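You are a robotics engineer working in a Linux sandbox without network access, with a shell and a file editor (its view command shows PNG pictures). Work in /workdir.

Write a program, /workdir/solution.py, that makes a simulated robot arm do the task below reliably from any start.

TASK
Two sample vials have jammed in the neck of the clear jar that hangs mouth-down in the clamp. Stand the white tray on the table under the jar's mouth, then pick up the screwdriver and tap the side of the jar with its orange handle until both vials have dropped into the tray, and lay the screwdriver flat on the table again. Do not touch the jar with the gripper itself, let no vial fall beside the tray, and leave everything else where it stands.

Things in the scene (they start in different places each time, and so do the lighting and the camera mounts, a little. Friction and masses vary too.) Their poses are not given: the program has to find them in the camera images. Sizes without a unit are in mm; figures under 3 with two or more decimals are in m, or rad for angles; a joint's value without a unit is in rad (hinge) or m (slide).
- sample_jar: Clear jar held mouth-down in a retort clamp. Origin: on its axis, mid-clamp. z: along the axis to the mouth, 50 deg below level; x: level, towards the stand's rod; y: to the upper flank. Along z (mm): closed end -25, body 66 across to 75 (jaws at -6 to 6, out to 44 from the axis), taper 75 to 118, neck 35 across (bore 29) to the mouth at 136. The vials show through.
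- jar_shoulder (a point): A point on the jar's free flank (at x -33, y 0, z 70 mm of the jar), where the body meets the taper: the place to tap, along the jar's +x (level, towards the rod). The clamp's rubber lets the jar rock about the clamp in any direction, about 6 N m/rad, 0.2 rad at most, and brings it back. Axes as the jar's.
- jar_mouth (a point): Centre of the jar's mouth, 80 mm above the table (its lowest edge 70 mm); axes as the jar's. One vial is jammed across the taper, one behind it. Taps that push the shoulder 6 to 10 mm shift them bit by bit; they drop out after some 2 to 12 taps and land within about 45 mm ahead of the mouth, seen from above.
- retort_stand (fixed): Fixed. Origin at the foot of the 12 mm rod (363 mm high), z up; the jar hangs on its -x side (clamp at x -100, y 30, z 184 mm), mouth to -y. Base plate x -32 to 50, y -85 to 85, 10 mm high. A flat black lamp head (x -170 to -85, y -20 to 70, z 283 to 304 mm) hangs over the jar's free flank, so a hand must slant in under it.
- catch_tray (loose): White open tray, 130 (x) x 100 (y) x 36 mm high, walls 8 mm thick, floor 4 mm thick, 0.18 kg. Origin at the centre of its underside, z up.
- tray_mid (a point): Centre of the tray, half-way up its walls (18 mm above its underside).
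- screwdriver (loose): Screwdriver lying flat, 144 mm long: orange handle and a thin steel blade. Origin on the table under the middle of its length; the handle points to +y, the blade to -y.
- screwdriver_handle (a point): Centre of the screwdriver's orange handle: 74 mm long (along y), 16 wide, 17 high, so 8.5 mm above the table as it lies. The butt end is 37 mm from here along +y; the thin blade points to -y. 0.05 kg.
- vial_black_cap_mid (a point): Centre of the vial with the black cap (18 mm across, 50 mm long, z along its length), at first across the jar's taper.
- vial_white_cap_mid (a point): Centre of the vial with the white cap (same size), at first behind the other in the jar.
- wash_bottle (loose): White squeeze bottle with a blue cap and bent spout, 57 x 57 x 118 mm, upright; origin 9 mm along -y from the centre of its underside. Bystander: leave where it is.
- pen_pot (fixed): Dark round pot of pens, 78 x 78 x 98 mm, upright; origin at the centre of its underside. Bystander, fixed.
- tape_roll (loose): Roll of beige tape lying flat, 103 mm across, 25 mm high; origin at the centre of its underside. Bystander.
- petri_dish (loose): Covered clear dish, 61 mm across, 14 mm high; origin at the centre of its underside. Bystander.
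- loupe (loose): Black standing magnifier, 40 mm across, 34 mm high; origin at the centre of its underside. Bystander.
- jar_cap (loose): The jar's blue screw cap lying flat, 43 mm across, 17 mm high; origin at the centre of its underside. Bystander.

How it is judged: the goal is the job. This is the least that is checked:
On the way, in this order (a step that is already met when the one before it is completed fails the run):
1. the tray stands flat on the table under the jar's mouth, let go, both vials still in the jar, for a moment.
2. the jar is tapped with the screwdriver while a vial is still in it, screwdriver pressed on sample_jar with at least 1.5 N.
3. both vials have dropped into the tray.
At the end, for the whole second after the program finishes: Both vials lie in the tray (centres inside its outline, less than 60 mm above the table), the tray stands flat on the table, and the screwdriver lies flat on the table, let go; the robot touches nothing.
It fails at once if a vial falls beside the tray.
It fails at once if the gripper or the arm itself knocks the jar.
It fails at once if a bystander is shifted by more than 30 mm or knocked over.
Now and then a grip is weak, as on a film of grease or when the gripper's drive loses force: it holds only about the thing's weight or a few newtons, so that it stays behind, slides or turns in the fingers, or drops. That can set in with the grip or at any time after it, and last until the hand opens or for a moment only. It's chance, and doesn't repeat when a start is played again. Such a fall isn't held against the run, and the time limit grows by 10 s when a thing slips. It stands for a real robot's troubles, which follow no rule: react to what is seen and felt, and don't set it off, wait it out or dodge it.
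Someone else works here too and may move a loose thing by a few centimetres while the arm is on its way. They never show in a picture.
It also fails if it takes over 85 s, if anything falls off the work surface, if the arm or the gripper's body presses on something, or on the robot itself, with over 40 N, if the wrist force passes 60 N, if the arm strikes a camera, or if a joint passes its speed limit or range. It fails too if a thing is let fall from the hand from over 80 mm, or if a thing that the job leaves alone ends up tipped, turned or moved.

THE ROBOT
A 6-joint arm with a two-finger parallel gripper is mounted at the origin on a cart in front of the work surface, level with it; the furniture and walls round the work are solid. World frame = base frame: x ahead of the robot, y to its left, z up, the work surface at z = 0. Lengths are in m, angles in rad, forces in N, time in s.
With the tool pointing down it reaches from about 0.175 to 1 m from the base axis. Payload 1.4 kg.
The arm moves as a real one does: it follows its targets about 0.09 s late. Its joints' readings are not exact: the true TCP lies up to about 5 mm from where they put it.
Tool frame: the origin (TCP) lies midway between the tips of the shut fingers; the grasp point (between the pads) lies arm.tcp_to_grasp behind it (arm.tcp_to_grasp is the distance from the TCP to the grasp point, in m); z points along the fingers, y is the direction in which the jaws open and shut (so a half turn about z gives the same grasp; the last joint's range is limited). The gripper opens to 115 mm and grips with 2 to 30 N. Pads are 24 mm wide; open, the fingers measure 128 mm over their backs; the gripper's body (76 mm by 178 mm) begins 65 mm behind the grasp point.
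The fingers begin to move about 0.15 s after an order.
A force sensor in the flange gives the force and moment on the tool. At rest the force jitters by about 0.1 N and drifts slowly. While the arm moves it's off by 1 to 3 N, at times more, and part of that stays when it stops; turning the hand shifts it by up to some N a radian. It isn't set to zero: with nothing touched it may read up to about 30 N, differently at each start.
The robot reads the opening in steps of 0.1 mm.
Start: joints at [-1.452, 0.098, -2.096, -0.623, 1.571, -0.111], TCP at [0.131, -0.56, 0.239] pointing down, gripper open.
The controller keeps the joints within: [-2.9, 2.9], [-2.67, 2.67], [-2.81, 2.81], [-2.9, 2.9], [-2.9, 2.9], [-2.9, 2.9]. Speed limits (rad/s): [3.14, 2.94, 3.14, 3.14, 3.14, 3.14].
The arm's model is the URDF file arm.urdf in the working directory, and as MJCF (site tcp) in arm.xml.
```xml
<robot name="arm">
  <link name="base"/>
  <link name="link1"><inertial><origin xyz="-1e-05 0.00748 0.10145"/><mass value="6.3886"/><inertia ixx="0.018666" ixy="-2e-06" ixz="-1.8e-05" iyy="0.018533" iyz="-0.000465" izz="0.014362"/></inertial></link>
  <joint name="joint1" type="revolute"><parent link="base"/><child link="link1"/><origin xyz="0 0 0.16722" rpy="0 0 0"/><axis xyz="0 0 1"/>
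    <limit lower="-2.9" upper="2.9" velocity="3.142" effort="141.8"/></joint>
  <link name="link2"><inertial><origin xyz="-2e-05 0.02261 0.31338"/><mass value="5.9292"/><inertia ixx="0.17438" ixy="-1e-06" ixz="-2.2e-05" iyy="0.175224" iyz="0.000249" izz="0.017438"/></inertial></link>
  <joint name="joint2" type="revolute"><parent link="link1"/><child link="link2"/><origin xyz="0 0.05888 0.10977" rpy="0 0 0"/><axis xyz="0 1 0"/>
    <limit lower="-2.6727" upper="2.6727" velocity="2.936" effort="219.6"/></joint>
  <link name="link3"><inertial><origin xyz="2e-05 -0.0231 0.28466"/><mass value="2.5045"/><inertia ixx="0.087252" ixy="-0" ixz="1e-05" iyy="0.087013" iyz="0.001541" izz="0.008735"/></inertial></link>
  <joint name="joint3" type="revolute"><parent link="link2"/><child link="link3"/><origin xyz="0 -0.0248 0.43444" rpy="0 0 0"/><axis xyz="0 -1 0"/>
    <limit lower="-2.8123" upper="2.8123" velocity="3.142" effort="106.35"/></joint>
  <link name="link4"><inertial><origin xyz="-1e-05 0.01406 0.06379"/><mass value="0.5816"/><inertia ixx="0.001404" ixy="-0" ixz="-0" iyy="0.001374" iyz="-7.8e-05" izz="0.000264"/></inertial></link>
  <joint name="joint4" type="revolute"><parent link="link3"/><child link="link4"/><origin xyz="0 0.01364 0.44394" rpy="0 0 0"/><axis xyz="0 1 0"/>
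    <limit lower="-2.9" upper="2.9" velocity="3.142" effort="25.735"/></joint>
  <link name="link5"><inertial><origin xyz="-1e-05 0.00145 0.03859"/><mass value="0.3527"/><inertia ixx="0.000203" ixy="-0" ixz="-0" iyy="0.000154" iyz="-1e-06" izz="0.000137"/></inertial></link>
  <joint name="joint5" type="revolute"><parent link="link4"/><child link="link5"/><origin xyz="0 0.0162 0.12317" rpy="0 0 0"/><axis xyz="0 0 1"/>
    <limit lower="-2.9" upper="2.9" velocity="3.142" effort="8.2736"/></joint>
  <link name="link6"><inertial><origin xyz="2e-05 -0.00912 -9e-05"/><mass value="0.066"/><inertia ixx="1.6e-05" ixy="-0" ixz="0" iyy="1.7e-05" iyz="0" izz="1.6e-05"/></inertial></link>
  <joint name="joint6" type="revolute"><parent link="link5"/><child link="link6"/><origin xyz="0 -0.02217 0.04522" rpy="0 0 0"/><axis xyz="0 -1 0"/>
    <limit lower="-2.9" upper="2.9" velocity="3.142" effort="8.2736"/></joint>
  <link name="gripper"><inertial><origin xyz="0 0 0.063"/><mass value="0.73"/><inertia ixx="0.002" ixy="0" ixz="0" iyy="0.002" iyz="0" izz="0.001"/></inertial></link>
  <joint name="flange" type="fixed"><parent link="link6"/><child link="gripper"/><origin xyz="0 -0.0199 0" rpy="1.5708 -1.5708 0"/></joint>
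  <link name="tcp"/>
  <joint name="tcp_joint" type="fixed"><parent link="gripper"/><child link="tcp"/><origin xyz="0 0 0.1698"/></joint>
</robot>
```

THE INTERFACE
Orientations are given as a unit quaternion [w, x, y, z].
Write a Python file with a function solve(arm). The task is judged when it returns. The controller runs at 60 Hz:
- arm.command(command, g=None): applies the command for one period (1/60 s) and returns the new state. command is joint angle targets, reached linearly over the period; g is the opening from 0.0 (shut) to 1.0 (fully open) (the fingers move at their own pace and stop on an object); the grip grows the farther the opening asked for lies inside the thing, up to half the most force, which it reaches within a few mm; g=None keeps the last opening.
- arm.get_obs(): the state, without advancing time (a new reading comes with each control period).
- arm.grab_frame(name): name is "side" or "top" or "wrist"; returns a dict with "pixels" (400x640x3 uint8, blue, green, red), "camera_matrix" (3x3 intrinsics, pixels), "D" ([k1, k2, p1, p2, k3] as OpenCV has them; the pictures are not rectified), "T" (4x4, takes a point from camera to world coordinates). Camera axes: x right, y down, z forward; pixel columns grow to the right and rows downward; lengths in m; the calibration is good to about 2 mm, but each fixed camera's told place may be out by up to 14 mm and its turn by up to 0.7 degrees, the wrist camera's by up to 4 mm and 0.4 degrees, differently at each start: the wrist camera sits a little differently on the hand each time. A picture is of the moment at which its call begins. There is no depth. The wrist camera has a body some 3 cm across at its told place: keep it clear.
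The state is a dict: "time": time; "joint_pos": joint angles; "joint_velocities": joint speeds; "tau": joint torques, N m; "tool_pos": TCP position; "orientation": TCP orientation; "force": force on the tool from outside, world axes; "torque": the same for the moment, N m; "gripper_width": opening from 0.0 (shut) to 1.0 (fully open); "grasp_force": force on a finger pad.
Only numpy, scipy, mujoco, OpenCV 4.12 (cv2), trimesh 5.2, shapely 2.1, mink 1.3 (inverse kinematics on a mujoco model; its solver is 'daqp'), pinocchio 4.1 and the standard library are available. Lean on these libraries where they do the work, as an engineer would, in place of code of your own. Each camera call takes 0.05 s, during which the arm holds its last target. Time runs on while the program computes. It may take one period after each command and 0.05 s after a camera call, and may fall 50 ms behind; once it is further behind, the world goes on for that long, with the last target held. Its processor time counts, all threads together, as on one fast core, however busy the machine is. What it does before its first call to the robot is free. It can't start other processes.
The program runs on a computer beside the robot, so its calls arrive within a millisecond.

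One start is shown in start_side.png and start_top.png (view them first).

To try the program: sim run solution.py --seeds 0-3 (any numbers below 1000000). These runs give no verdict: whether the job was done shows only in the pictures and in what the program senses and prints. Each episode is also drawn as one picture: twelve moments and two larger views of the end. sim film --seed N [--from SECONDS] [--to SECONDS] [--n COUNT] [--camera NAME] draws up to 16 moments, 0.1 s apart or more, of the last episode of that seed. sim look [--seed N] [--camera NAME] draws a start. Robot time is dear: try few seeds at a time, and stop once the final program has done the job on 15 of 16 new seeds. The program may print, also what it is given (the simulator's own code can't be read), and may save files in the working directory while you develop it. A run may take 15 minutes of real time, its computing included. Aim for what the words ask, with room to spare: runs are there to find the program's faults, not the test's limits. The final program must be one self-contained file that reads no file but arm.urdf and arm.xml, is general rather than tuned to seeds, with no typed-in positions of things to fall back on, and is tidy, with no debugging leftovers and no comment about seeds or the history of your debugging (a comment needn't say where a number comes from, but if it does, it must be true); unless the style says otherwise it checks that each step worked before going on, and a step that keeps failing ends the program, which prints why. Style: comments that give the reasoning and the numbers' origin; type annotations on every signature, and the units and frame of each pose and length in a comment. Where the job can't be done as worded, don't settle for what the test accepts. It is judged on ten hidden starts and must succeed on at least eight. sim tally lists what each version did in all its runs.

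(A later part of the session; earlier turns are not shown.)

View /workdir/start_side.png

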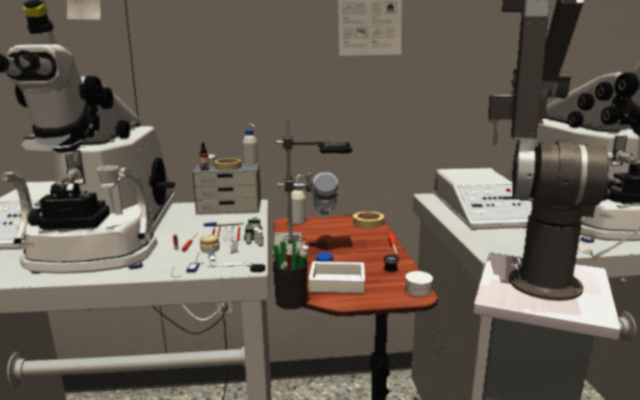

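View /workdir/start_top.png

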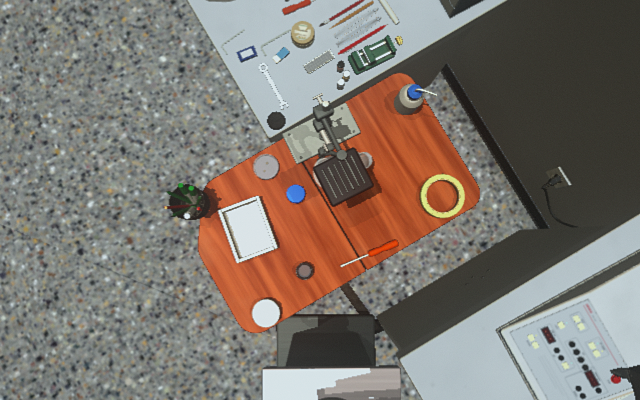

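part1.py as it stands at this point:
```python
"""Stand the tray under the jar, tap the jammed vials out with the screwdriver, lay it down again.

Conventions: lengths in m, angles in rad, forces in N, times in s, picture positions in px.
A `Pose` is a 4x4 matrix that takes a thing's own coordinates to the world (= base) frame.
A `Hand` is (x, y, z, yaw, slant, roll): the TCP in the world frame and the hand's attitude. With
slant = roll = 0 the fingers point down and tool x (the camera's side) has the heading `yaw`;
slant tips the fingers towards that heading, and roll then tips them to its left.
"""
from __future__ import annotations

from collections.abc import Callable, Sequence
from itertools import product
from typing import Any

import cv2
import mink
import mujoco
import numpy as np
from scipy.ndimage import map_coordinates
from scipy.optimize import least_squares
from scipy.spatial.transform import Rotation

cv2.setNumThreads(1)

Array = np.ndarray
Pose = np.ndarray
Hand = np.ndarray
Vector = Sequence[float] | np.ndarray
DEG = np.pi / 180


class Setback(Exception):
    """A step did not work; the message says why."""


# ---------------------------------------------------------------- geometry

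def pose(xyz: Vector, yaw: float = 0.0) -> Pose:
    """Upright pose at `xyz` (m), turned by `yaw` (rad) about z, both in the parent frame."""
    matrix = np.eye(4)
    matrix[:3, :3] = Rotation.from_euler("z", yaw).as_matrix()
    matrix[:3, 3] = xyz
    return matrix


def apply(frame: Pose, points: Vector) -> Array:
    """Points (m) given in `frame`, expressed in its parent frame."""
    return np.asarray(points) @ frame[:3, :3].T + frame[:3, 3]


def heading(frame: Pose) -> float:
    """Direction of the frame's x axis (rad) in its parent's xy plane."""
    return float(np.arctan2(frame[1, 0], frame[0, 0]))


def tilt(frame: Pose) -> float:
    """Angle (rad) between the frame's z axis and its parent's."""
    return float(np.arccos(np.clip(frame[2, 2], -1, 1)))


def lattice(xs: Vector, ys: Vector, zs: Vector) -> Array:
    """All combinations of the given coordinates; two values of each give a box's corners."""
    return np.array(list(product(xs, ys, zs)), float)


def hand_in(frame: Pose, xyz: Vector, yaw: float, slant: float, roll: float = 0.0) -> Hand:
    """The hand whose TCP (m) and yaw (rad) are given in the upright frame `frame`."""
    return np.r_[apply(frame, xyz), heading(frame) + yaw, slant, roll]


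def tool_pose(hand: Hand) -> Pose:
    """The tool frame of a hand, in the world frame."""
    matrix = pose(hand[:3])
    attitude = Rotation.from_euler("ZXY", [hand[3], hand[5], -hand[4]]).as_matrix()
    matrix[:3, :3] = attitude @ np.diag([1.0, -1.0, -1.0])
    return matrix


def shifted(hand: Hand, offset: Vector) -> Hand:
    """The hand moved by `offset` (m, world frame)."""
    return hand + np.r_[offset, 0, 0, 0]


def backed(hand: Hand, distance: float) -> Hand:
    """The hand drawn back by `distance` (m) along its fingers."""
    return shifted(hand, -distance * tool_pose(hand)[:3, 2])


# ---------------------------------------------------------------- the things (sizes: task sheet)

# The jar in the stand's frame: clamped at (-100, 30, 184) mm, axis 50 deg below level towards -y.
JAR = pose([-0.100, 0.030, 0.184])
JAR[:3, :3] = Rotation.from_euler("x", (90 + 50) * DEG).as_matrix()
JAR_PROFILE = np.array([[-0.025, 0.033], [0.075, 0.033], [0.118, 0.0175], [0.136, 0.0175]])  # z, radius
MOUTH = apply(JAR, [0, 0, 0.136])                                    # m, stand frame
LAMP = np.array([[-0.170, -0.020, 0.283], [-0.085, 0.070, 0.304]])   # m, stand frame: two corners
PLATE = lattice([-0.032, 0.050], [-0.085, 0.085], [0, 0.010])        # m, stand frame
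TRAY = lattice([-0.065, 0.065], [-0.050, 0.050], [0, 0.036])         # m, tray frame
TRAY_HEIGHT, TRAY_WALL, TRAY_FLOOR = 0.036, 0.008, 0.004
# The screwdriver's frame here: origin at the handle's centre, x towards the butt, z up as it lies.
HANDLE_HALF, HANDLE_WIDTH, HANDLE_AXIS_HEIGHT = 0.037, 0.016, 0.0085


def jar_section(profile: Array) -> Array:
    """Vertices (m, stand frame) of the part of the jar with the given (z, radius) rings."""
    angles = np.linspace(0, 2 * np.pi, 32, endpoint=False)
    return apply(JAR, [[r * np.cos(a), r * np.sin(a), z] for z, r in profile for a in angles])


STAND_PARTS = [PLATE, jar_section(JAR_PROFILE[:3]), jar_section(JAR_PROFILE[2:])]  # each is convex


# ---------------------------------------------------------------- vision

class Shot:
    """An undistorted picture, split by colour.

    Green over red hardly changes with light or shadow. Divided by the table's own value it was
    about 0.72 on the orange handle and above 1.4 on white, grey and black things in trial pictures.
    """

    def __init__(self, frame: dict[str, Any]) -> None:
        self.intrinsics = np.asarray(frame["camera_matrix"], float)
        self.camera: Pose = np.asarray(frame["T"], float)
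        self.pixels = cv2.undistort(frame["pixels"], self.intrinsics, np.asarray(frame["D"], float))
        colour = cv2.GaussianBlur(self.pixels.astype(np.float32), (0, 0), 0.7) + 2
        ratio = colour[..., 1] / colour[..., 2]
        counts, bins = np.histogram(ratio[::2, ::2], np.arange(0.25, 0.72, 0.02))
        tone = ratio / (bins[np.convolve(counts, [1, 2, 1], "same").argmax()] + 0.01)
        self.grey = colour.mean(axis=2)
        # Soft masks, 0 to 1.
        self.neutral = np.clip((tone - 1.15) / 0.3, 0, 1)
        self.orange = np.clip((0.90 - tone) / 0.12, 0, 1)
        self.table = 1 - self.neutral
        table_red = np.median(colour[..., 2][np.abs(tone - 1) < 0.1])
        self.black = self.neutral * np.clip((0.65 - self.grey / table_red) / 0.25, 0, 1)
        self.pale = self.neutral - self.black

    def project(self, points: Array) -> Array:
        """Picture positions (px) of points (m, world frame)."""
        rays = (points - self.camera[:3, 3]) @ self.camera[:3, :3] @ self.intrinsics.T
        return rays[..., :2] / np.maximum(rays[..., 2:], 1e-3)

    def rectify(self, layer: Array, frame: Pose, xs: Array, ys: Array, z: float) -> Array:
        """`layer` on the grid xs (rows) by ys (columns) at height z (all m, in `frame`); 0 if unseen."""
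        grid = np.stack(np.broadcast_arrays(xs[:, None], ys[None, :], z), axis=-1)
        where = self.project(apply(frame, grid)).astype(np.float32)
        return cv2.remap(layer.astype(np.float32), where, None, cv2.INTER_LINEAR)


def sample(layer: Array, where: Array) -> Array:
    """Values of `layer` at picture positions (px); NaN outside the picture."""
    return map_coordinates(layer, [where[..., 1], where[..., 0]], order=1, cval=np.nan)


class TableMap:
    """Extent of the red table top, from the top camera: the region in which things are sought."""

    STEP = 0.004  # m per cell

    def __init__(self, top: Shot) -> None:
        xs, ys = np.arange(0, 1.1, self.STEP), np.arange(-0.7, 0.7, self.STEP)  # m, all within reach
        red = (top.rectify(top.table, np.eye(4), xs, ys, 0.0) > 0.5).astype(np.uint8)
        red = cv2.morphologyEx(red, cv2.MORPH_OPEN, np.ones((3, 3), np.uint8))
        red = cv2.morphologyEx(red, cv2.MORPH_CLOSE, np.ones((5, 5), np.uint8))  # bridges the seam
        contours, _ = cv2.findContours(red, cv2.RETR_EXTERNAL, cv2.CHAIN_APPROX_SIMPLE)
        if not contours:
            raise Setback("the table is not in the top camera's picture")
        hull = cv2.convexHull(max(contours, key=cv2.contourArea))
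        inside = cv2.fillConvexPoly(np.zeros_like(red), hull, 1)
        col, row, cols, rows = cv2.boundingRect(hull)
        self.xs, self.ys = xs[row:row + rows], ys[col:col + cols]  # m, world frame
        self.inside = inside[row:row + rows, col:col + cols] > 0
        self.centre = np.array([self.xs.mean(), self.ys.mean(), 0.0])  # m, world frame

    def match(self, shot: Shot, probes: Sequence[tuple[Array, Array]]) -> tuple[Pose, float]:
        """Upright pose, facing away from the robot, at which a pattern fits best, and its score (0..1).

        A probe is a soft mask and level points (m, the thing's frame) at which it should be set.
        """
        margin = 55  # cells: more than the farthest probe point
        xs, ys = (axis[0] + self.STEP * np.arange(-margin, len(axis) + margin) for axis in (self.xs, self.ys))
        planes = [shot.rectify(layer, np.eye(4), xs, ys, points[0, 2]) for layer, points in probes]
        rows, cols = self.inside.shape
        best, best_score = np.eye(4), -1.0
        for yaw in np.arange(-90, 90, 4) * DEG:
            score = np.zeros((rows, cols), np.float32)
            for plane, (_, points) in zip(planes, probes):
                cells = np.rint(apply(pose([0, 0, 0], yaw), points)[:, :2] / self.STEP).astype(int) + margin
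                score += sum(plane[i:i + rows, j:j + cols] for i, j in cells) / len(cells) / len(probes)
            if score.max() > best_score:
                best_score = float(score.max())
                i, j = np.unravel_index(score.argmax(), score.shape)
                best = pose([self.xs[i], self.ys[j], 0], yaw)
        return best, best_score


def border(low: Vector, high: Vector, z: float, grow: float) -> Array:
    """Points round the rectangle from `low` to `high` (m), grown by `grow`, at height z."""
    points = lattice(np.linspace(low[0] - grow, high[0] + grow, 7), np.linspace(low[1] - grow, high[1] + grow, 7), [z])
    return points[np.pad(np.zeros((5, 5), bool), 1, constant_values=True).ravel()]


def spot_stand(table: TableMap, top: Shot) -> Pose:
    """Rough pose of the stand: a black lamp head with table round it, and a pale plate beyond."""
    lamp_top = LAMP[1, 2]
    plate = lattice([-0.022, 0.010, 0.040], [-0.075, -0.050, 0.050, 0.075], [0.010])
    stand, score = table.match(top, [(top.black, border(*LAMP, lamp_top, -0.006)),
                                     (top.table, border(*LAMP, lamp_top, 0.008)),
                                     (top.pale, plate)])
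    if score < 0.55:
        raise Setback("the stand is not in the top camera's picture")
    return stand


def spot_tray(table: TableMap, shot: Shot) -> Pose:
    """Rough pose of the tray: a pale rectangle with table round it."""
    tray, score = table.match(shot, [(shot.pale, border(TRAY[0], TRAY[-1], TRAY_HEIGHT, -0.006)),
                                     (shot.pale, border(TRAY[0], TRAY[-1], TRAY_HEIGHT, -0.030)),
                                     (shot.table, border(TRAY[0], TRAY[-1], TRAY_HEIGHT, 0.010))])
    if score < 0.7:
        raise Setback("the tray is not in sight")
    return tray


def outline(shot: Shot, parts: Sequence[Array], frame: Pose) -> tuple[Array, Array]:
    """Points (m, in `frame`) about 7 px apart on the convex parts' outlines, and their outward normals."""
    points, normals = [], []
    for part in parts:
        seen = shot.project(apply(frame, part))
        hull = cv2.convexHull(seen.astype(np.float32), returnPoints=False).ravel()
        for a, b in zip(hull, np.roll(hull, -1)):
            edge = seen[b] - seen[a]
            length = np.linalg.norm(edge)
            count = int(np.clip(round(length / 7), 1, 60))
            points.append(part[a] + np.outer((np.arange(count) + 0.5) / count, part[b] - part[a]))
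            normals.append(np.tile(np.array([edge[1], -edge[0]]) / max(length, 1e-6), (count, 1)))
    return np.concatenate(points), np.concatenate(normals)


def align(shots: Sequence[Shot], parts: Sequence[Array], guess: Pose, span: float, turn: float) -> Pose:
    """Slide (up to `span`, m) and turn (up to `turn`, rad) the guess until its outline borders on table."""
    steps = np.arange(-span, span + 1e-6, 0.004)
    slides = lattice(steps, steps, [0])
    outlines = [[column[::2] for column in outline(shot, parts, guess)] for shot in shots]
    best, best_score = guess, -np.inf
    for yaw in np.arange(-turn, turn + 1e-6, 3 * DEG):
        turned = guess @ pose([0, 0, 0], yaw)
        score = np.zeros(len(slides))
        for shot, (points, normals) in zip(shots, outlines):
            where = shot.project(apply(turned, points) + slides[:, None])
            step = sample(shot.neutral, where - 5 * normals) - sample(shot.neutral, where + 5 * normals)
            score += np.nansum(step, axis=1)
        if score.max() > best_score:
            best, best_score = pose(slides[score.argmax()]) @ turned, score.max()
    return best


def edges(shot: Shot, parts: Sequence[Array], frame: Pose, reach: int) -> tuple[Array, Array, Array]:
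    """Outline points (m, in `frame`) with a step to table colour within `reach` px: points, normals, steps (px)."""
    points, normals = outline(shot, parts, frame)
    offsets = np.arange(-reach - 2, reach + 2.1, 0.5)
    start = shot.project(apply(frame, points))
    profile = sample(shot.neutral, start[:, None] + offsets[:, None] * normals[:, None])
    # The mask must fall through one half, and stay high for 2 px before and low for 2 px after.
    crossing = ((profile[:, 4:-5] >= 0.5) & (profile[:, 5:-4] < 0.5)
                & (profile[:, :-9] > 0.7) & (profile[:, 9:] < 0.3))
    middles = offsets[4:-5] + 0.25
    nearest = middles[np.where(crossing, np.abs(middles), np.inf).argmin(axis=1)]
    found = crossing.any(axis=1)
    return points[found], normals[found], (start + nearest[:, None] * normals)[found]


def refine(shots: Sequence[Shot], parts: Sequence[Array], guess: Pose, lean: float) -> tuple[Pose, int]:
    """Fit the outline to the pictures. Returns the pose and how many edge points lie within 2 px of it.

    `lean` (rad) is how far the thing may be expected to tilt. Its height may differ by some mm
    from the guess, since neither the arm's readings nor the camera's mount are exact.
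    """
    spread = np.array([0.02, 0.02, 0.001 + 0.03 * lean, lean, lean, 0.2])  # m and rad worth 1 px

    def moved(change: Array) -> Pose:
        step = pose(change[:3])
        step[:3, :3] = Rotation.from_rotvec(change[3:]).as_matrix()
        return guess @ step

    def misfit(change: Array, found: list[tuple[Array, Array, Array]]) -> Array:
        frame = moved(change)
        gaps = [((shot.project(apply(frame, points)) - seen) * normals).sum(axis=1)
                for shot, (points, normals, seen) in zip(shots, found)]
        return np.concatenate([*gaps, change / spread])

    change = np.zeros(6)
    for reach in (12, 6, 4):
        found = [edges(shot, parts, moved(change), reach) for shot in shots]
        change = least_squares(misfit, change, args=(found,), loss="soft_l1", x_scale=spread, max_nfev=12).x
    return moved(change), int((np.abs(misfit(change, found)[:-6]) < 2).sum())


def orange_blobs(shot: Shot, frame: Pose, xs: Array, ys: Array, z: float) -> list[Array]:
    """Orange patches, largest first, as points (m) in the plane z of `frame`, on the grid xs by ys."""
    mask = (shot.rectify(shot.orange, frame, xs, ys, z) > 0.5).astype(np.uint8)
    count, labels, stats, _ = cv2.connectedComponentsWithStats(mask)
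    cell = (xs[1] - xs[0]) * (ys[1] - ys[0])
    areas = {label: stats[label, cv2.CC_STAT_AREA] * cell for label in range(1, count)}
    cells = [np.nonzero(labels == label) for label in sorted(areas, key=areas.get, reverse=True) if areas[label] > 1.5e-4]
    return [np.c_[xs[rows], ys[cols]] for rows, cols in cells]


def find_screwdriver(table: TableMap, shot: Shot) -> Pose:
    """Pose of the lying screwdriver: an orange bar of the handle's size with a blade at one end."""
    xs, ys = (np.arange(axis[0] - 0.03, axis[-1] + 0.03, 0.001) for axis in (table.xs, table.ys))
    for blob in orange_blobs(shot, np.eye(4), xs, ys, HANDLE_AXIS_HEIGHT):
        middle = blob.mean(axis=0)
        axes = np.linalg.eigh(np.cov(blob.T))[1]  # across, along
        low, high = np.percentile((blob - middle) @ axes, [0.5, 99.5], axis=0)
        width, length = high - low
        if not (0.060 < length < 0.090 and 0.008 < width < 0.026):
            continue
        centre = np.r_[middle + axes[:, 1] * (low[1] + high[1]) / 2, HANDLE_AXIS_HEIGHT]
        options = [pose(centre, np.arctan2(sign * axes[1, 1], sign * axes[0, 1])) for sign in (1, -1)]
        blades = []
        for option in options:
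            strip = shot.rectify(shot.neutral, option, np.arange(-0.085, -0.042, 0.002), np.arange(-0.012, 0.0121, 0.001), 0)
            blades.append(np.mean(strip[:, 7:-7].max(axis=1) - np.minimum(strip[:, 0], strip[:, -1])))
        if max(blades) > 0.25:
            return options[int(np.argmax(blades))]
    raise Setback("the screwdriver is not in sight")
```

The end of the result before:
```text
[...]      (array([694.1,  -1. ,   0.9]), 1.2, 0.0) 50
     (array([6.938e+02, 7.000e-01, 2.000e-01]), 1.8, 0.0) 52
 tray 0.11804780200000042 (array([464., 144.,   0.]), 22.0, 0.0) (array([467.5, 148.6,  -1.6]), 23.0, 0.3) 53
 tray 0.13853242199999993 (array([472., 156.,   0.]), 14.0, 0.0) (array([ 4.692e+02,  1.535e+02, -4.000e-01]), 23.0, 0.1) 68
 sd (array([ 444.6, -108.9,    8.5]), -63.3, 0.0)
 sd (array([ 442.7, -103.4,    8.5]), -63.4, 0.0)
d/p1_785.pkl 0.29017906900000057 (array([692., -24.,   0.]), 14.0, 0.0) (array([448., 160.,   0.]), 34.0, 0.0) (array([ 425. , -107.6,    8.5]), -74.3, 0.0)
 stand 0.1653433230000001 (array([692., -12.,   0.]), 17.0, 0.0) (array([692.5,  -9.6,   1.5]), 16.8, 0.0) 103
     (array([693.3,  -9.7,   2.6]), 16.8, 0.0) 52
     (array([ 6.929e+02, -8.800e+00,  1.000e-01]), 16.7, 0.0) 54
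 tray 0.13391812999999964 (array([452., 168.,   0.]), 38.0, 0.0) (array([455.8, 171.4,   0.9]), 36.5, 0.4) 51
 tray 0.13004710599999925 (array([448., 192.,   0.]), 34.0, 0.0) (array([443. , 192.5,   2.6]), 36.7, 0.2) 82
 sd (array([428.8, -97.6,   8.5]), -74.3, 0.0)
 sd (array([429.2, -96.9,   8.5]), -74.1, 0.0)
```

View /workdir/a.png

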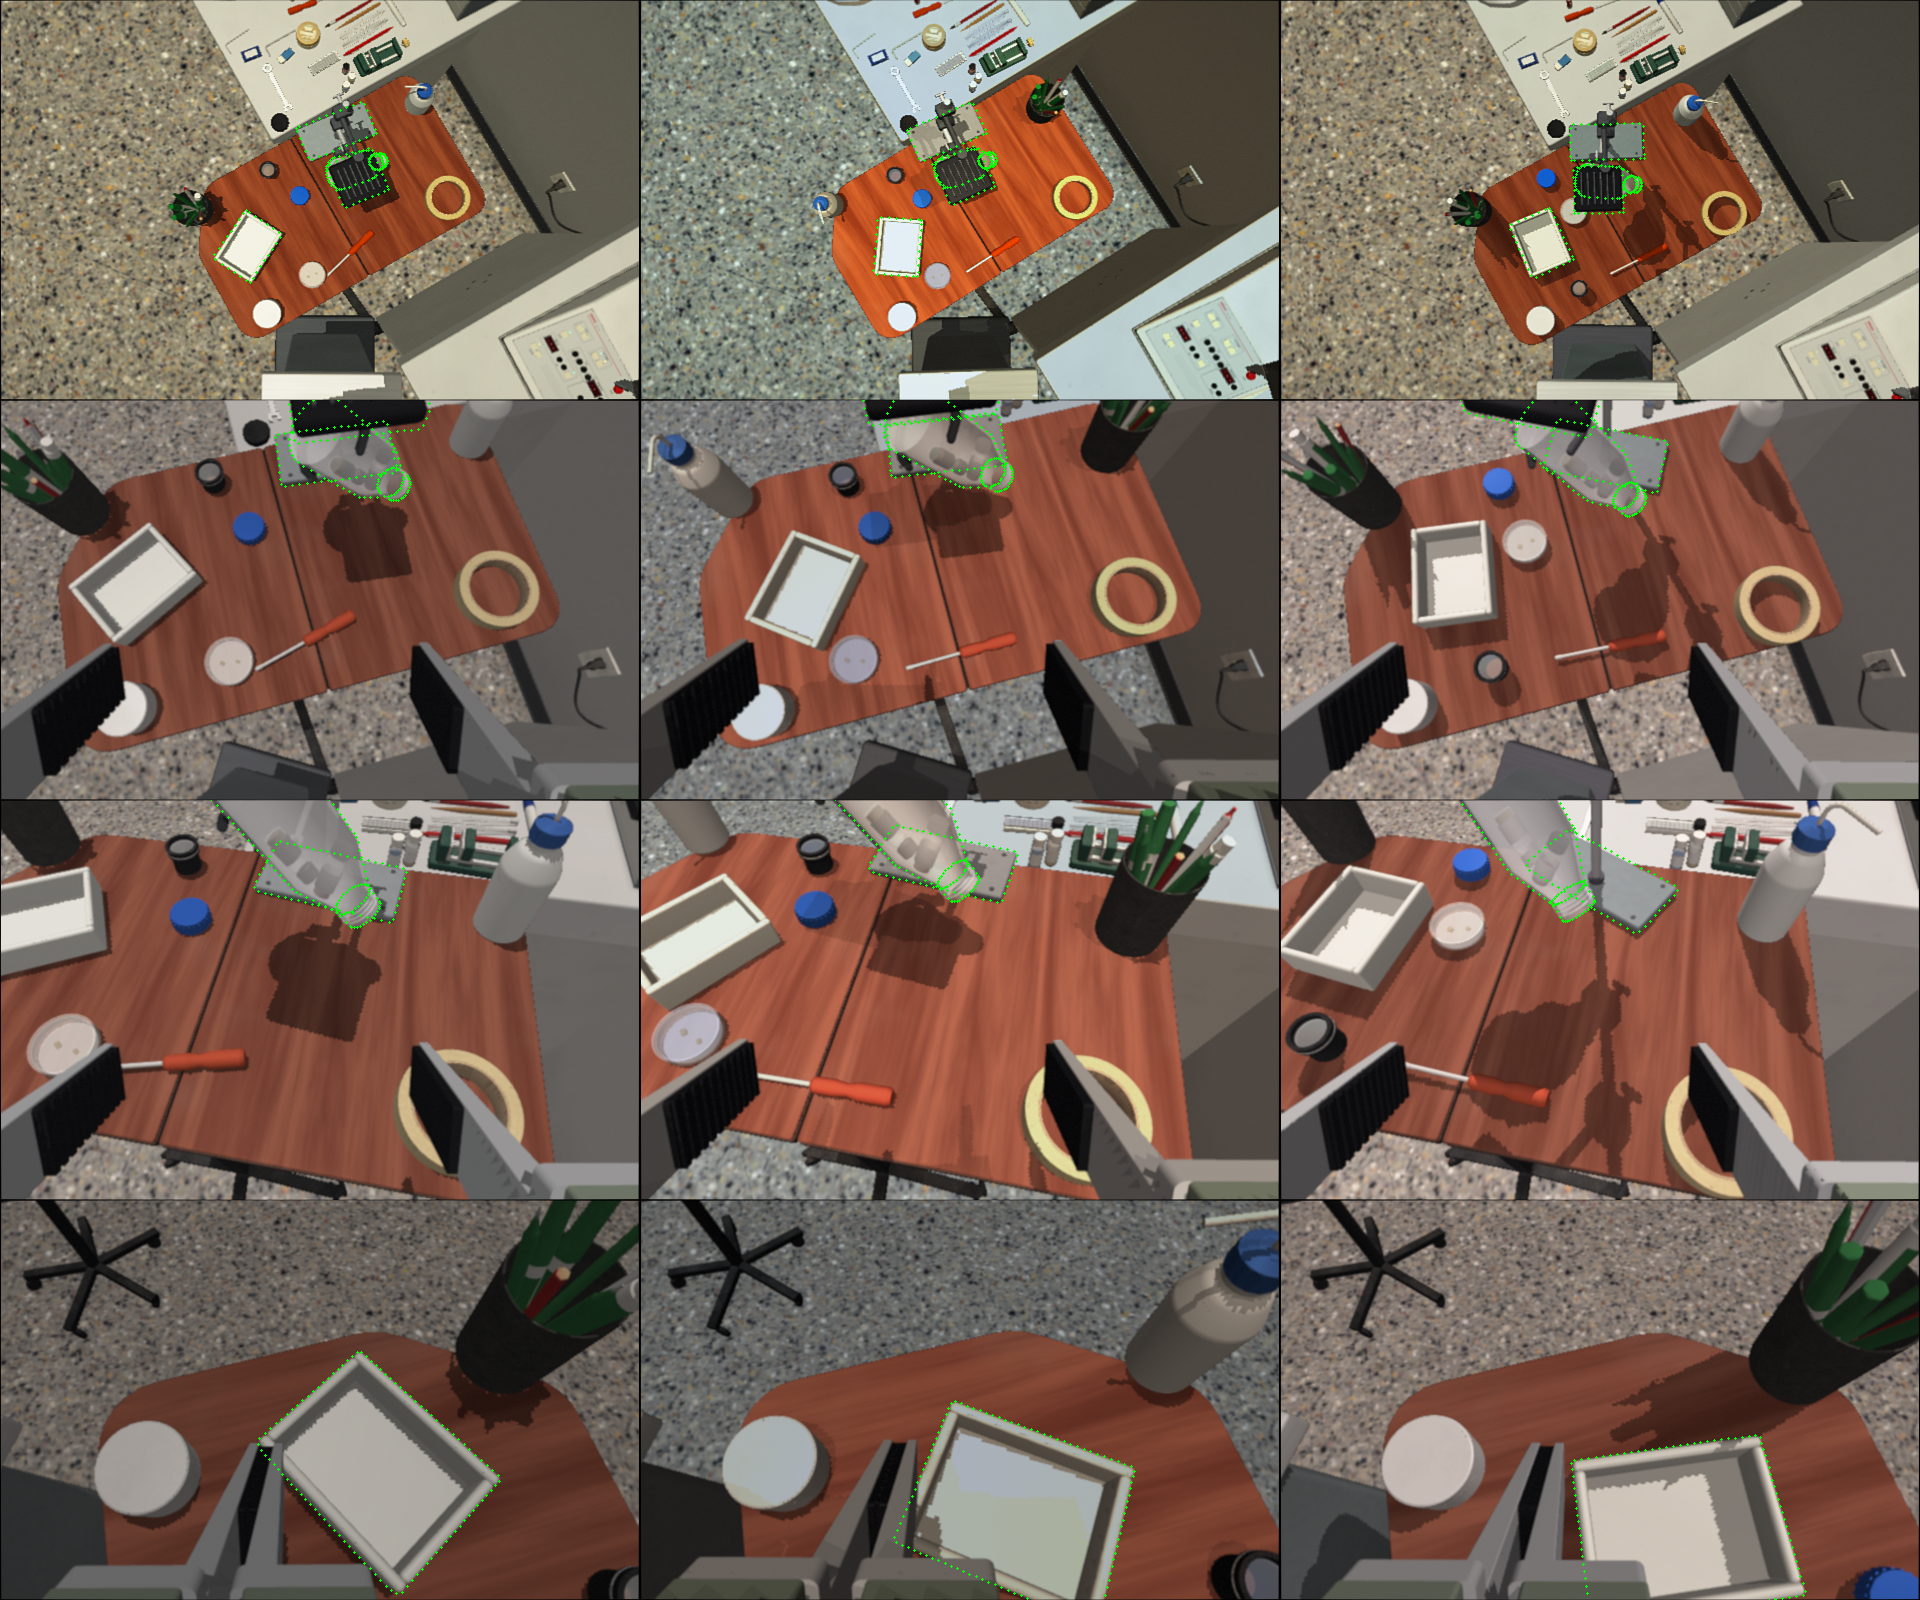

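```bash
cd /workdir; cat > part2.py <<'E'


# ---------------------------------------------------------------- the arm

RATE = 60                # control periods per second
FULL_OPENING = 0.115     # m
JOINT_RANGE = np.array([2.9, 2.67, 2.81, 2.9, 2.9, 2.9]) - 0.02   # rad either way, less a margin
JOINT_SPEED = 2.1        # rad/s: about 70 % of the limits
# The hand in the tool frame (m): its body (76 by 178 mm, from 65 mm behind the grasp point back to
# the flange), the fingers opened to 55 mm, the wrist, and the camera, whose place is added at run time.
HAND_POINTS = np.concatenate([
    lattice(np.linspace(-0.038, 0.038, 5), np.linspace(-0.089, 0.089, 13), np.linspace(-0.0765, -0.160, 7)),
    lattice([-0.012, 0.012], [-0.034, 0.034], np.linspace(0, -0.0765, 6)),
    lattice([-0.035, 0, 0.035], [-0.035, 0, 0.035], [-0.18, -0.21, -0.24])])


def stand_clearance(points: Array) -> float:
    """Least distance (m) from points (m, stand frame) to the jar, its clamp, the lamp head and the rod."""
    in_jar = apply(np.linalg.inv(JAR), points)
    along, radial = in_jar[:, 2], np.hypot(in_jar[:, 0], in_jar[:, 1])
    beyond = np.abs(along - np.clip(along, JAR_PROFILE[0, 0], JAR_PROFILE[-1, 0]))
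    jar = np.hypot(beyond, np.maximum(radial - np.interp(along, *JAR_PROFILE.T), 0))
    clamp = np.hypot(np.maximum(np.abs(along) - 0.006, 0), np.maximum(radial - 0.044, 0))
    lamp = np.linalg.norm(points - np.clip(points, *LAMP), axis=1)
    rod = np.linalg.norm(points - np.clip(points, [0, 0, 0], [0, 0, 0.363]), axis=1) - 0.006
    return float(np.min([jar, clamp, lamp, rod]))


class Robot:
    """Smooth hand motions, checked against the stand and the joint limits before they start."""

    def __init__(self, arm: Any) -> None:
        self.arm = arm
        self.kinematics = mink.Configuration(mujoco.MjModel.from_xml_path("arm.xml"))
        self.task = mink.FrameTask("tcp", "site", position_cost=1.0, orientation_cost=0.3)
        self.state: dict[str, Any] = arm.get_obs()
        self.joints = np.array(self.state["joint_pos"])  # rad, the last target
        tool = self.tool()
        self.hand: Hand = np.r_[tool[:3, 3], heading(tool), 0, 0]  # the last target; it starts pointing down
        camera = apply(np.linalg.inv(tool), arm.grab_frame("wrist")["T"][:3, 3])
        self.body = np.concatenate([HAND_POINTS, camera + lattice(*[[-0.015, 0, 0.015]] * 3)])  # m, tool frame
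        self.stand: Pose | None = None

    def tool(self) -> Pose:
        """The measured tool frame, in the world frame."""
        matrix = pose(self.state["tool_pos"])
        matrix[:3, :3] = Rotation.from_quat(np.roll(self.state["orientation"], -1)).as_matrix()
        return matrix

    def width(self) -> float:
        """The measured opening (m)."""
        return self.state["gripper_width"] * FULL_OPENING

    def clearance(self, hand: Hand) -> float:
        """Distance (m) between the hand and the stand with all it carries."""
        return stand_clearance(apply(np.linalg.inv(self.stand) @ tool_pose(hand), self.body))

    def solve_joints(self, hand: Hand, start: Array) -> Array:
        """Joint angles (rad) near `start` that give the hand."""
        self.kinematics.update(start)
        self.task.set_target(mink.SE3.from_matrix(tool_pose(hand)))
        for _ in range(10):
            self.kinematics.integrate_inplace(mink.solve_ik(self.kinematics, [self.task], 1.0, "daqp", 1e-8), 1.0)
            if np.abs(self.task.compute_error(self.kinematics)).max() < 5e-5:
                if np.all(np.abs(self.kinematics.q) < JOINT_RANGE):
                    return self.kinematics.q.copy()
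                break
        raise Setback("the arm cannot reach the pose it needs")

    def plan(self, goals: Sequence[Hand], speed: float, ramp: float) -> Array:
        """One row (hand, joints) per period along straight lines through `goals`.

        `speed` is the TCP's top speed (m/s). A smoothing window `ramp` (s) long gives gentle starts
        and stops, and rounds the corners.
        """
        knots, times = [np.r_[self.hand, self.joints]], [0.0]
        for goal in goals:
            start = knots[-1][:6]
            distance, turn = np.linalg.norm((goal - start)[:3]), np.abs(goal - start)[3:].max()
            count = int(max(distance / 0.01, turn / 0.05)) + 1
            for hand in np.linspace(start, goal, count + 1)[1:]:
                gap = self.clearance(hand)
                if gap < 0.006 and gap < self.clearance(knots[-1][:6]):
                    raise Setback("the hand would come too close to the jar or the lamp")
                joints = self.solve_joints(hand, knots[-1][6:])
                swing = np.abs(joints - knots[-1][6:]).max()
                times.append(times[-1] + max(distance / count / speed, swing / JOINT_SPEED, 1e-4))
                knots.append(np.r_[hand, joints])
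        window = np.hanning(int(ramp * RATE) + 2)[1:-1]
        clock = np.arange(1 - len(window), times[-1] * RATE + len(window)) / RATE
        return np.column_stack([np.convolve(np.interp(clock, times, column), window / window.sum(), "valid")
                                for column in np.array(knots).T])

    def move(self, *goals: Hand, speed: float = 0.35, ramp: float = 0.5, opening: float | None = None,
             until: Callable[[], bool] | None = None) -> bool:
        """Pass through `goals`, setting the opening (m) on the way. True if `until` cut the motion short."""
        order = None if opening is None else opening / FULL_OPENING
        for row in self.plan(goals, speed, ramp):
            self.hand, self.joints = row[:6], row[6:]
            self.state = self.arm.command(self.joints, order)
            if until is not None and until():
                return True
        return False

    def wait(self, duration: float, opening: float | None = None) -> Array:
        """Stand still for `duration` (s). Returns the mean force (N, world frame) of the last 0.1 s."""
        order = None if opening is None else opening / FULL_OPENING
        forces = []
        for _ in range(round(duration * RATE)):
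            self.state = self.arm.command(self.joints, order)
            forces.append(self.state["force"])
        return np.mean(forces[-6:], axis=0)

    def feel(self, goal: Hand, speed: float, limit: float) -> bool:
        """Move to `goal` at `speed` (m/s) until a force of `limit` (N) opposes. True if it did."""
        direction = (goal - self.hand)[:3] / np.linalg.norm((goal - self.hand)[:3])
        zero = self.wait(0.15)  # the sensor's offset changes with every motion, so take it afresh
        recent = [0.0] * 3

        def opposed() -> bool:
            recent.append((zero - self.state["force"]) @ direction)
            return np.mean(recent[-3:]) > limit

        if not self.move(goal, speed=speed, ramp=0.25, until=opposed):
            return False
        # The arm lags its target by 0.09 s: take that much back, so that it stops where it is.
        self.move(shifted(self.hand, -0.09 * speed * direction), ramp=0.04)
        return True

    def grip(self) -> float:
        """Shut the fingers with full force and return the opening (m) at which they stop."""
        self.wait(0.4, opening=0.0)
        for _ in range(12):
            before = self.width()
            self.wait(0.1)
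            if abs(self.width() - before) < 0.0003:
                break
        return self.width()

    def look(self, settle: float = 0.25) -> Shot:
        """A wrist picture, taken after `settle` (s) in which the arm comes to rest."""
        self.wait(settle)
        return Shot(self.arm.grab_frame("wrist"))


# ---------------------------------------------------------------- the job

# The tray's place in the stand's frame (m). The vials land 0 to 45 mm ahead of the mouth, so its
# centre lies 25 mm ahead; 10 mm to the side keeps its end wall 13 mm off the base plate.
TRAY_PLACE = np.array([MOUTH[0] - 0.010, MOUTH[1] - 0.025, 0.0])
# The tray is held by the end wall nearer to the robot. The hand leans away from the jar in that
# wall's plane, so the pads lie flat on it and the gripper's body stays ahead of the mouth.
TRAY_SLANT = 38 * DEG
TRAY_GRIP = np.array([-0.061, 0.007, 0.019])   # m, the TCP in the tray's frame
TRAY_OPENING = 0.045                           # m
CARRY_HEIGHT = 0.050                           # m, above the tallest low bystander (34 mm)
# The screwdriver is held by the blade end of its handle and taps with the butt, so the push runs
# along its axis and cannot twist it out of the pads. Slant and roll keep hand and camera off the lamp.
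DRIVER_SLANT, TAP_ROLL = 25 * DEG, 32 * DEG
DRIVER_GRIP = -0.017                           # m, the TCP along the handle, from its centre
DRIVER_OPENING = 0.055                         # m
TIP_CORNER = 0.012 * np.sin(DRIVER_SLANT)      # m, by which a corner of the 24 mm pad lies below the TCP
# The butt is aimed 3 mm short of the shoulder point, so that it stays off the slippery taper.
TAP_POINT = apply(JAR, [-0.033, 0, 0.067])     # m, stand frame
JAR_STIFFNESS = 6 / 0.067 ** 2                 # N/m there, from the clamp's 6 N m/rad
TAP_DEPTH = 0.008                              # m, the middle of the 6 to 10 mm that shift the vials
TAP_GAP = 0.010                                # m between butt and jar between taps
MAX_TAPS = 30                                  # 2 to 12 should do
MAX_SETBACKS = 4                               # per step


class Job:
    """The task's steps. Each checks its result and raises Setback, with the hand empty, if it failed."""

    def __init__(self, arm: Any) -> None:
        self.robot = Robot(arm)
        top = Shot(arm.grab_frame("top"))
        self.table = TableMap(top)
        self.robot.stand = spot_stand(self.table, top)
        # Last known poses, world frame; None when a thing has to be sought again.
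        self.tray: Pose | None = None
        self.driver: Pose | None = None
        self.tray_placed = False
        self.taps = 0

    @property
    def stand(self) -> Pose:
        """The stand's pose, world frame."""
        return self.robot.stand

    def at_stand(self, xyz: Vector, yaw: float, slant: float, roll: float = 0.0) -> Hand:
        """The hand with TCP (m) and yaw (rad) given in the stand's frame."""
        return hand_in(self.stand, xyz, yaw, slant, roll)

    def travel(self, goal: Hand, opening: float | None = None) -> None:
        """Go to `goal`, by way of the free space in front of the stand if the direct way is blocked."""
        try:
            self.robot.move(goal, opening=opening)
        except Setback:
            detour = []
            for hand in (self.robot.hand, goal):
                x, y, z = apply(np.linalg.inv(self.stand), hand[:3])
                detour.append(np.r_[apply(self.stand, [min(x, -0.29), y, max(z, 0.10)]), hand[3:]])
            self.robot.move(*detour, goal, opening=opening)

    def overview(self) -> Shot:
        """A wrist picture of the whole table, from in front of the stand."""
        self.travel(self.at_stand([-0.31, 0.03, 0.29], 0, 28 * DEG), opening=FULL_OPENING)
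        return self.robot.look()

    def survey(self) -> None:
        """Measure the stand from two sides with the wrist camera, which is more exact than the top one."""
        flank = self.at_stand([-0.25, -0.17, 0.25], 20 * DEG, 28 * DEG, 15 * DEG)
        self.robot.move(shifted(self.robot.hand, [0, 0, 0.06]), flank)
        shots = [self.robot.look(), self.overview()]
        guess = align(shots, STAND_PARTS, self.stand, 0.036, 9 * DEG)
        stand, support = refine(shots, STAND_PARTS, guess, 0.001)
        if support < 40:
            raise Setback("the outline of the jar and its stand could not be fitted")
        self.robot.stand = pose([*stand[:2, 3], 0], heading(stand))
        self.note_loose_things(shots[1])

    def note_loose_things(self, shot: Shot) -> None:
        """Remember where an overview shows the tray and the screwdriver, as far as it does."""
        with suppress(Setback):
            self.tray = self.fit_tray(shot, spot_tray(self.table, shot))
        with suppress(Setback):
            self.driver = find_screwdriver(self.table, shot)

    # ------------------------------------------------------------ tray

    def fit_tray(self, shot: Shot, guess: Pose, span: float = 0.020) -> Pose:
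        """The tray's pose, sought within `span` (m) of `guess`, with its x axis away from the robot."""
        tray, support = refine([shot], [TRAY], align([shot], [TRAY], guess, span, 12 * DEG), 0.03)
        if support < 25:
            raise Setback("the tray's outline could not be fitted")
        return tray if tray[:3, 0] @ self.stand[:3, 0] > -0.2 else tray @ pose([0, 0, 0], np.pi)

    def tray_is_placed(self, tray: Pose, slack: float) -> bool:
        """Whether the tray stands flat, within `slack` (m) of its place and about square to the stand."""
        local = np.linalg.inv(self.stand) @ tray
        return bool(np.linalg.norm(local[:2, 3] - TRAY_PLACE[:2]) < slack
                    and abs(heading(local)) < 15 * DEG and tilt(local) < 5 * DEG)

    @staticmethod
    def tray_hand(tray: Pose) -> Hand:
        """The hand that holds the tray; a tray that leans on something is met at its wall's true height."""
        hand = np.r_[apply(tray, TRAY_GRIP), heading(tray) + 90 * DEG, TRAY_SLANT, 0]
        if tilt(tray) < 5 * DEG:
            hand[2] = TRAY_GRIP[2]
        return hand

    def close_in(self, thing: Pose, hand_for: Callable[[Pose], Hand], measure: Callable[[Shot, Pose], Pose],
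                 near: float, opening: float) -> Pose:
        """Approach a loose thing until, from `near` (m) above the grasp, it is where it was last seen."""
        self.travel(backed(hand_for(thing), near + 0.05), opening)
        thing = measure(self.robot.look(), thing)
        for _ in range(4):
            self.travel(backed(hand_for(thing), near))
            last, thing = thing, measure(self.robot.look(0.2), thing)
            if np.linalg.norm(thing[:2, 3] - last[:2, 3]) < 0.006:
                return thing
        raise Setback("the thing to be gripped does not keep still")

    def held_tray(self, expected: Pose) -> Pose:
        """The tray in the tool frame, measured. Raises Setback if it is not about as `expected`."""
        shot = self.robot.look(0.2)
        tool = self.robot.tool()
        tray, support = refine([shot], [TRAY], align([shot], [TRAY], tool @ expected, 0.008, 3 * DEG), 0.05)
        shift = np.linalg.norm(tray[:3, 3] - (tool @ expected)[:3, 3])
        if support < 20 or shift > 0.015 or tilt(tray) > 9 * DEG:
            raise Setback("the tray slipped in the fingers")
        return np.linalg.inv(tool) @ tray

    def set_down(self, height: float, opening: float) -> None:
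        """Lower what is held until it bears, which should be at TCP height `height` (m); let go and withdraw."""
        robot = self.robot
        if robot.width() > 0.002:
            if robot.hand[2] > height + 0.012:
                robot.feel(np.r_[robot.hand[:2], height + 0.008, robot.hand[3:]], 0.07, 9.0)
            robot.feel(np.r_[robot.hand[:2], height - 0.004, robot.hand[3:]], 0.018, 4.0)
        robot.wait(0.5, opening)
        robot.move(backed(robot.hand, 0.07), ramp=0.4)

    def place_tray(self) -> None:
        """Carry the tray under the jar's mouth, let go and check how it stands."""
        robot = self.robot
        if self.tray is None:
            self.note_loose_things(self.overview())
        tray, self.tray = self.tray, None
        if tray is None:
            raise Setback("the tray is not in sight")
        tray = self.close_in(tray, self.tray_hand, lambda shot, last: self.fit_tray(shot, last, 0.048),
                             0.045, TRAY_OPENING)
        if not self.tray_is_placed(tray, 0.010):
            grasp = self.tray_hand(tray)
            robot.move(backed(grasp, 0.038), ramp=0.2)
            if robot.feel(grasp, 0.06, 7.0):
                robot.move(backed(grasp, 0.08))
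                raise Setback("a finger landed on the tray's rim")
            try:
                self.carry_tray(np.linalg.inv(tool_pose(grasp)) @ tray)
            finally:
                self.set_down(TRAY_GRIP[2], TRAY_OPENING)
                expected = tool_pose(backed(robot.hand, -0.07)) @ np.linalg.inv(tool_pose(grasp)) @ tray
                with suppress(Setback):
                    self.tray = self.fit_tray(robot.look(), pose([*expected[:2, 3], 0], heading(expected)), 0.032)
        else:
            self.tray = tray
        if self.tray is None or not self.tray_is_placed(self.tray, 0.012):
            raise Setback("the tray does not stand where it should")
        self.tray_placed = True

    def carry_tray(self, held: Pose) -> None:
        """Grip the tray (`held`: its pose in the tool frame) and bring it to just above its place."""
        robot = self.robot
        width = robot.grip()
        if abs(width - TRAY_WALL) > 0.003:
            raise Setback("the fingers did not close on the tray's wall")

        def carry(*goals: Hand, speed: float) -> None:
            # A tray that swings down prises the pads apart; one that drops lets them shut.
            if robot.move(*goals, speed=speed, until=lambda: abs(robot.width() - width) > 0.002):
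                raise Setback("the tray slipped in the fingers")

        def hand_at(offset: Vector) -> Hand:
            """The hand that holds the tray at `offset` (m, stand frame) from its place."""
            tray = tool_pose(robot.hand) @ held
            in_hand = np.linalg.inv(pose([*tray[:2, 3], 0], heading(tray))) @ pose(robot.hand[:3], robot.hand[3])
            grip = [*in_hand[:2, 3], TRAY_GRIP[2]]
            return self.at_stand(TRAY_PLACE + offset + grip, heading(in_hand), TRAY_SLANT)

        start = apply(np.linalg.inv(self.stand) @ tool_pose(robot.hand), held[:3, 3]) - TRAY_PLACE
        if np.linalg.norm(start[:2]) > 0.06:
            carry(shifted(robot.hand, [0, 0, CARRY_HEIGHT]), speed=0.15)
            held = self.held_tray(held)
            # Round the front of the jar, then down under the mouth (70 mm high) from ahead of it.
            way = [[-0.115, 0.10, CARRY_HEIGHT], [-0.100, -0.050, CARRY_HEIGHT], [0, -0.055, CARRY_HEIGHT - 0.008]]
            carry(*[hand_at(offset) for offset in way if offset[1] < max(start[1], -0.054)], speed=0.25)
            held = self.held_tray(held)
            carry(hand_at([0, -0.020, 0.014]), hand_at([0, 0, 0.010]), speed=0.12)
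        else:
            carry(shifted(robot.hand, [0, 0, 0.012]), speed=0.1)
            held = self.held_tray(held)
            carry(hand_at([0, 0, 0.010]), speed=0.1)

    # ------------------------------------------------------------ screwdriver

    @staticmethod
    def driver_hand(driver: Pose) -> Hand:
        """The hand that grips the lying screwdriver, with a corner of each pad on the table."""
        return hand_in(driver, [DRIVER_GRIP, 0, TIP_CORNER - HANDLE_AXIS_HEIGHT], 0, DRIVER_SLANT)

    def butt(self, shot: Shot) -> Array:
        """The butt of the held screwdriver (m), from the TCP, along the handle and across it."""
        level = self.robot.tool()
        level[:3, :3] = level[:3, :3] @ tool_pose(np.array([0, 0, 0, 0, DRIVER_SLANT, 0]))[:3, :3].T
        blobs = orange_blobs(shot, level, np.arange(0, 0.11, 0.0005), np.arange(-0.03, 0.03, 0.0005), 0.002)
        if not blobs:
            raise Setback("the screwdriver is no longer in the fingers")
        reach = np.percentile(blobs[0][:, 0], 99.5)
        return np.array([reach, blobs[0][blobs[0][:, 0] > reach - 0.015, 1].mean()])

    def use_screwdriver(self) -> None:
        """Pick the screwdriver up, tap the vials out and lay it back, also if the tapping fails."""
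        robot = self.robot
        if self.driver is None:
            self.note_loose_things(self.overview())
        driver, self.driver = self.driver, None
        if driver is None:
            raise Setback("the screwdriver is not in sight")
        driver = self.close_in(driver, self.driver_hand, lambda shot, _: find_screwdriver(self.table, shot),
                               0.035, DRIVER_OPENING)
        # The handle is only 17 mm high and the arm's height may be 5 mm out, so feel for the table.
        grasp = self.driver_hand(driver)
        robot.feel(shifted(grasp, [0, 0, 0.007]), 0.07, 8.0)
        robot.feel(shifted(grasp, [0, 0, -0.008]), 0.018, 3.5)
        if robot.hand[2] > grasp[2] + 0.008:
            robot.move(backed(grasp, 0.08))
            raise Setback("a finger landed on something beside the screwdriver")
        robot.move(shifted(robot.hand, [0, 0, 0.0012]), ramp=0.1)
        grasp = robot.hand
        above = shifted(grasp, [0, 0, 0.05])
        try:
            width = robot.grip()
            if abs(width - HANDLE_WIDTH) > 0.006:
                raise Setback("the fingers did not close on the screwdriver's handle")
            robot.move(above, speed=0.15, ramp=0.4)
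            self.tap_out(width)
        finally:
            if robot.hand[2] > above[2] + 0.01:
                robot.move(shifted(robot.hand, -0.05 * self.stand[:3, 0]), shifted(above, [0, 0, 0.02]), above, speed=0.3)
            self.set_down(grasp[2], DRIVER_OPENING)
            with suppress(Setback):
                self.driver = find_screwdriver(self.table, robot.look())

    def tap_out(self, width: float) -> None:
        """Tap the jar until both vials lie in the tray. `width` (m) is the opening on the handle."""
        robot = self.robot
        butt = self.butt(robot.look(0.2))
        forward = self.stand[:3, 0]
        touch = self.at_stand(TAP_POINT - [butt[0], 0, 0], 0, DRIVER_SLANT, TAP_ROLL)
        print('butt', butt, width)
        robot.move(shifted(robot.hand, [0, 0, 0.03]), shifted(touch, -0.06 * forward), shifted(touch, -0.012 * forward), speed=0.3)
        print('butt', self.butt(robot.look()))
        zero = robot.wait(0.1)
        hit = robot.feel(shifted(touch, 0.012 * forward), 0.012, 3.0)
        force = (zero - robot.wait(0.25)) @ forward
        found = (robot.state["tool_pos"] - touch[:3]) @ forward - force / JAR_STIFFNESS
        print('contact', hit, force, found)
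        touch = shifted(touch, found * forward)
        robot.move(shifted(touch, -TAP_GAP * forward), ramp=0.25)
        for i in range(12):
            print('butt', self.butt(robot.look(0.3)), robot.width())
            robot.move(shifted(touch, TAP_DEPTH * forward), speed=0.10, ramp=0.15)
            robot.wait(0.05)
            robot.move(shifted(touch, -TAP_GAP * forward), speed=0.10, ramp=0.15)

    def run(self) -> None:
        self.survey()
        self.place_tray()
        print('tray', np.linalg.inv(self.stand) @ self.tray)
        self.use_screwdriver()


def solve(arm: Any) -> None:
    """Do the job; if a step keeps failing, say why and stop."""
    try:
        Job(arm).run()
    except Setback as reason:
        print(f"Giving up: {reason}.")
E
sed -i 's/^from itertools import product/from contextlib import suppress\nfrom itertools import product/' part1.py
cat part1.py part2.py > solution.py
cat > t2.py <<'E'
from solution import *
import pickle,time
out,_=pickle.load(open('d/p1_2581.pkl','rb'))
o,fr=pickle.load(open('d/p0_0.pkl','rb'))
class A:
    def get_obs(s): return o
    def grab_frame(s,n): return fr[n]
    def command(s,q,g=None): s.q.append(q); return o
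rng=np.random.default_rng(0)
res={}
for k in range(40):
    a=A();a.q=[]; j=Job.__new__(Job); r=j.robot=Robot(a)
    r.stand=pose([rng.uniform(.675,.725),rng.uniform(-.03,.045),0],rng.uniform(-2,30)*DEG)
    tray=pose([rng.uniform(.41,.49),rng.uniform(.13,.21),0],rng.uniform(-36,42)*DEG)
    dr=pose([rng.uniform(.40,.48),rng.uniform(-.13,-.05),.0085],rng.uniform(-88,-38)*DEG)
    th=lambda off: j.tray_hand(pose(apply(r.stand,TRAY_PLACE+[off[0],off[1],0]),heading(r.stand)))+np.r_[0,0,off[2],0,0,0]
    touch=j.at_stand(TAP_POINT-[.054,0,0],0,DRIVER_SLANT,TAP_ROLL); f=r.stand[:3,0]; g=j.driver_hand(dr)
    steps=dict(flank=[shifted(r.hand,[0,0,.06]),j.at_stand([-0.25, -0.17, 0.25], 20 * DEG, 28 * DEG, 15 * DEG)],over=[j.at_stand([-0.31, 0.03, 0.29], 0, 28 * DEG)],
      hov=[backed(j.tray_hand(tray),.095)],grasp=[j.tray_hand(tray)],lift=[shifted(j.tray_hand(tray),[0,0,.05])],
      carry=[th([-.115,.1,.05]),th([-.1,-.05,.05]),th([0,-.055,.042])],under=[th([0,-.02,.014]),th([0,0,.01])],down=[th([0,0,0])],back=[backed(th([0,0,0]),.07)],
      dhov=[backed(g,.085)],dg=[g],dl=[shifted(g,[0,0,.05])],totap=[shifted(g,[0,0,.08]),shifted(touch,-.06*f),shifted(touch,-.012*f)],tap=[shifted(touch,.012*f)],ret=[shifted(touch,-.06*f),shifted(g,[0,0,.07]),g])
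    for n,gs in steps.items():
        t=time.process_time()
        try: P=r.plan(gs,.35,.5)
        except Setback as e: print(k,n,e); r.hand=gs[-1]; r.joints=r.solve_joints(r.hand,r.joints); continue
        t=time.process_time()-t
        r.hand,r.joints=P[-1,:6],P[-1,6:]
        j4=[]
        for q in P[::5,6:]:
            r.kinematics.update(q); p=r.kinematics.get_transform_frame_to_world('link4','body').translation(); j4.append([np.hypot(*p[:2]),p[2]])
        res.setdefault(n,[]).append([min(r.clearance(h) for h in P[::3,:6]),-len(P)/60,-t,P[:,8].min(),-np.abs(P[:,11]).max(),-np.abs(P[:,10]).max(),*np.min(j4,0)])
np.set_printoptions(precision=3,suppress=True,linewidth=150)
for n,v in res.items(): print(n.ljust(6),np.min(v,0))
E
python t2.py
```

```text
2 hov the arm cannot reach the pose it needs
3 hov the arm cannot reach the pose it needs
6 hov the arm cannot reach the pose it needs
7 hov the arm cannot reach the pose it needs
7 dhov the arm cannot reach the pose it needs
Traceback (most recent call last):
  File "/workdir/t2.py", line 24, in <module>
    try: P=r.plan(gs,.35,.5)
           ~~~~~~^^^^^^^^^^^
  File "/workdir/solution.py", line 414, in plan
    joints = self.solve_joints(hand, knots[-1][6:])
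  File "/workdir/solution.py", line 397, in solve_joints
    raise Setback("the arm cannot reach the pose it needs")
solution.Setback: the arm cannot reach the pose it needs

During handling of the above exception, another exception occurred:

Traceback (most recent call last):
  File "/workdir/t2.py", line 25, in <module>
    except Setback as e: print(k,n,e); r.hand=gs[-1]; r.joints=r.solve_joints(r.hand,r.joints); continue
                                                               ~~~~~~~~~~~~~~^^^^^^^^^^^^^^^^^
  File "/workdir/solution.py", line 397, in solve_joints
    raise Setback("the arm cannot reach the pose it needs")
solution.Setback: the arm cannot reach the pose it needs
```

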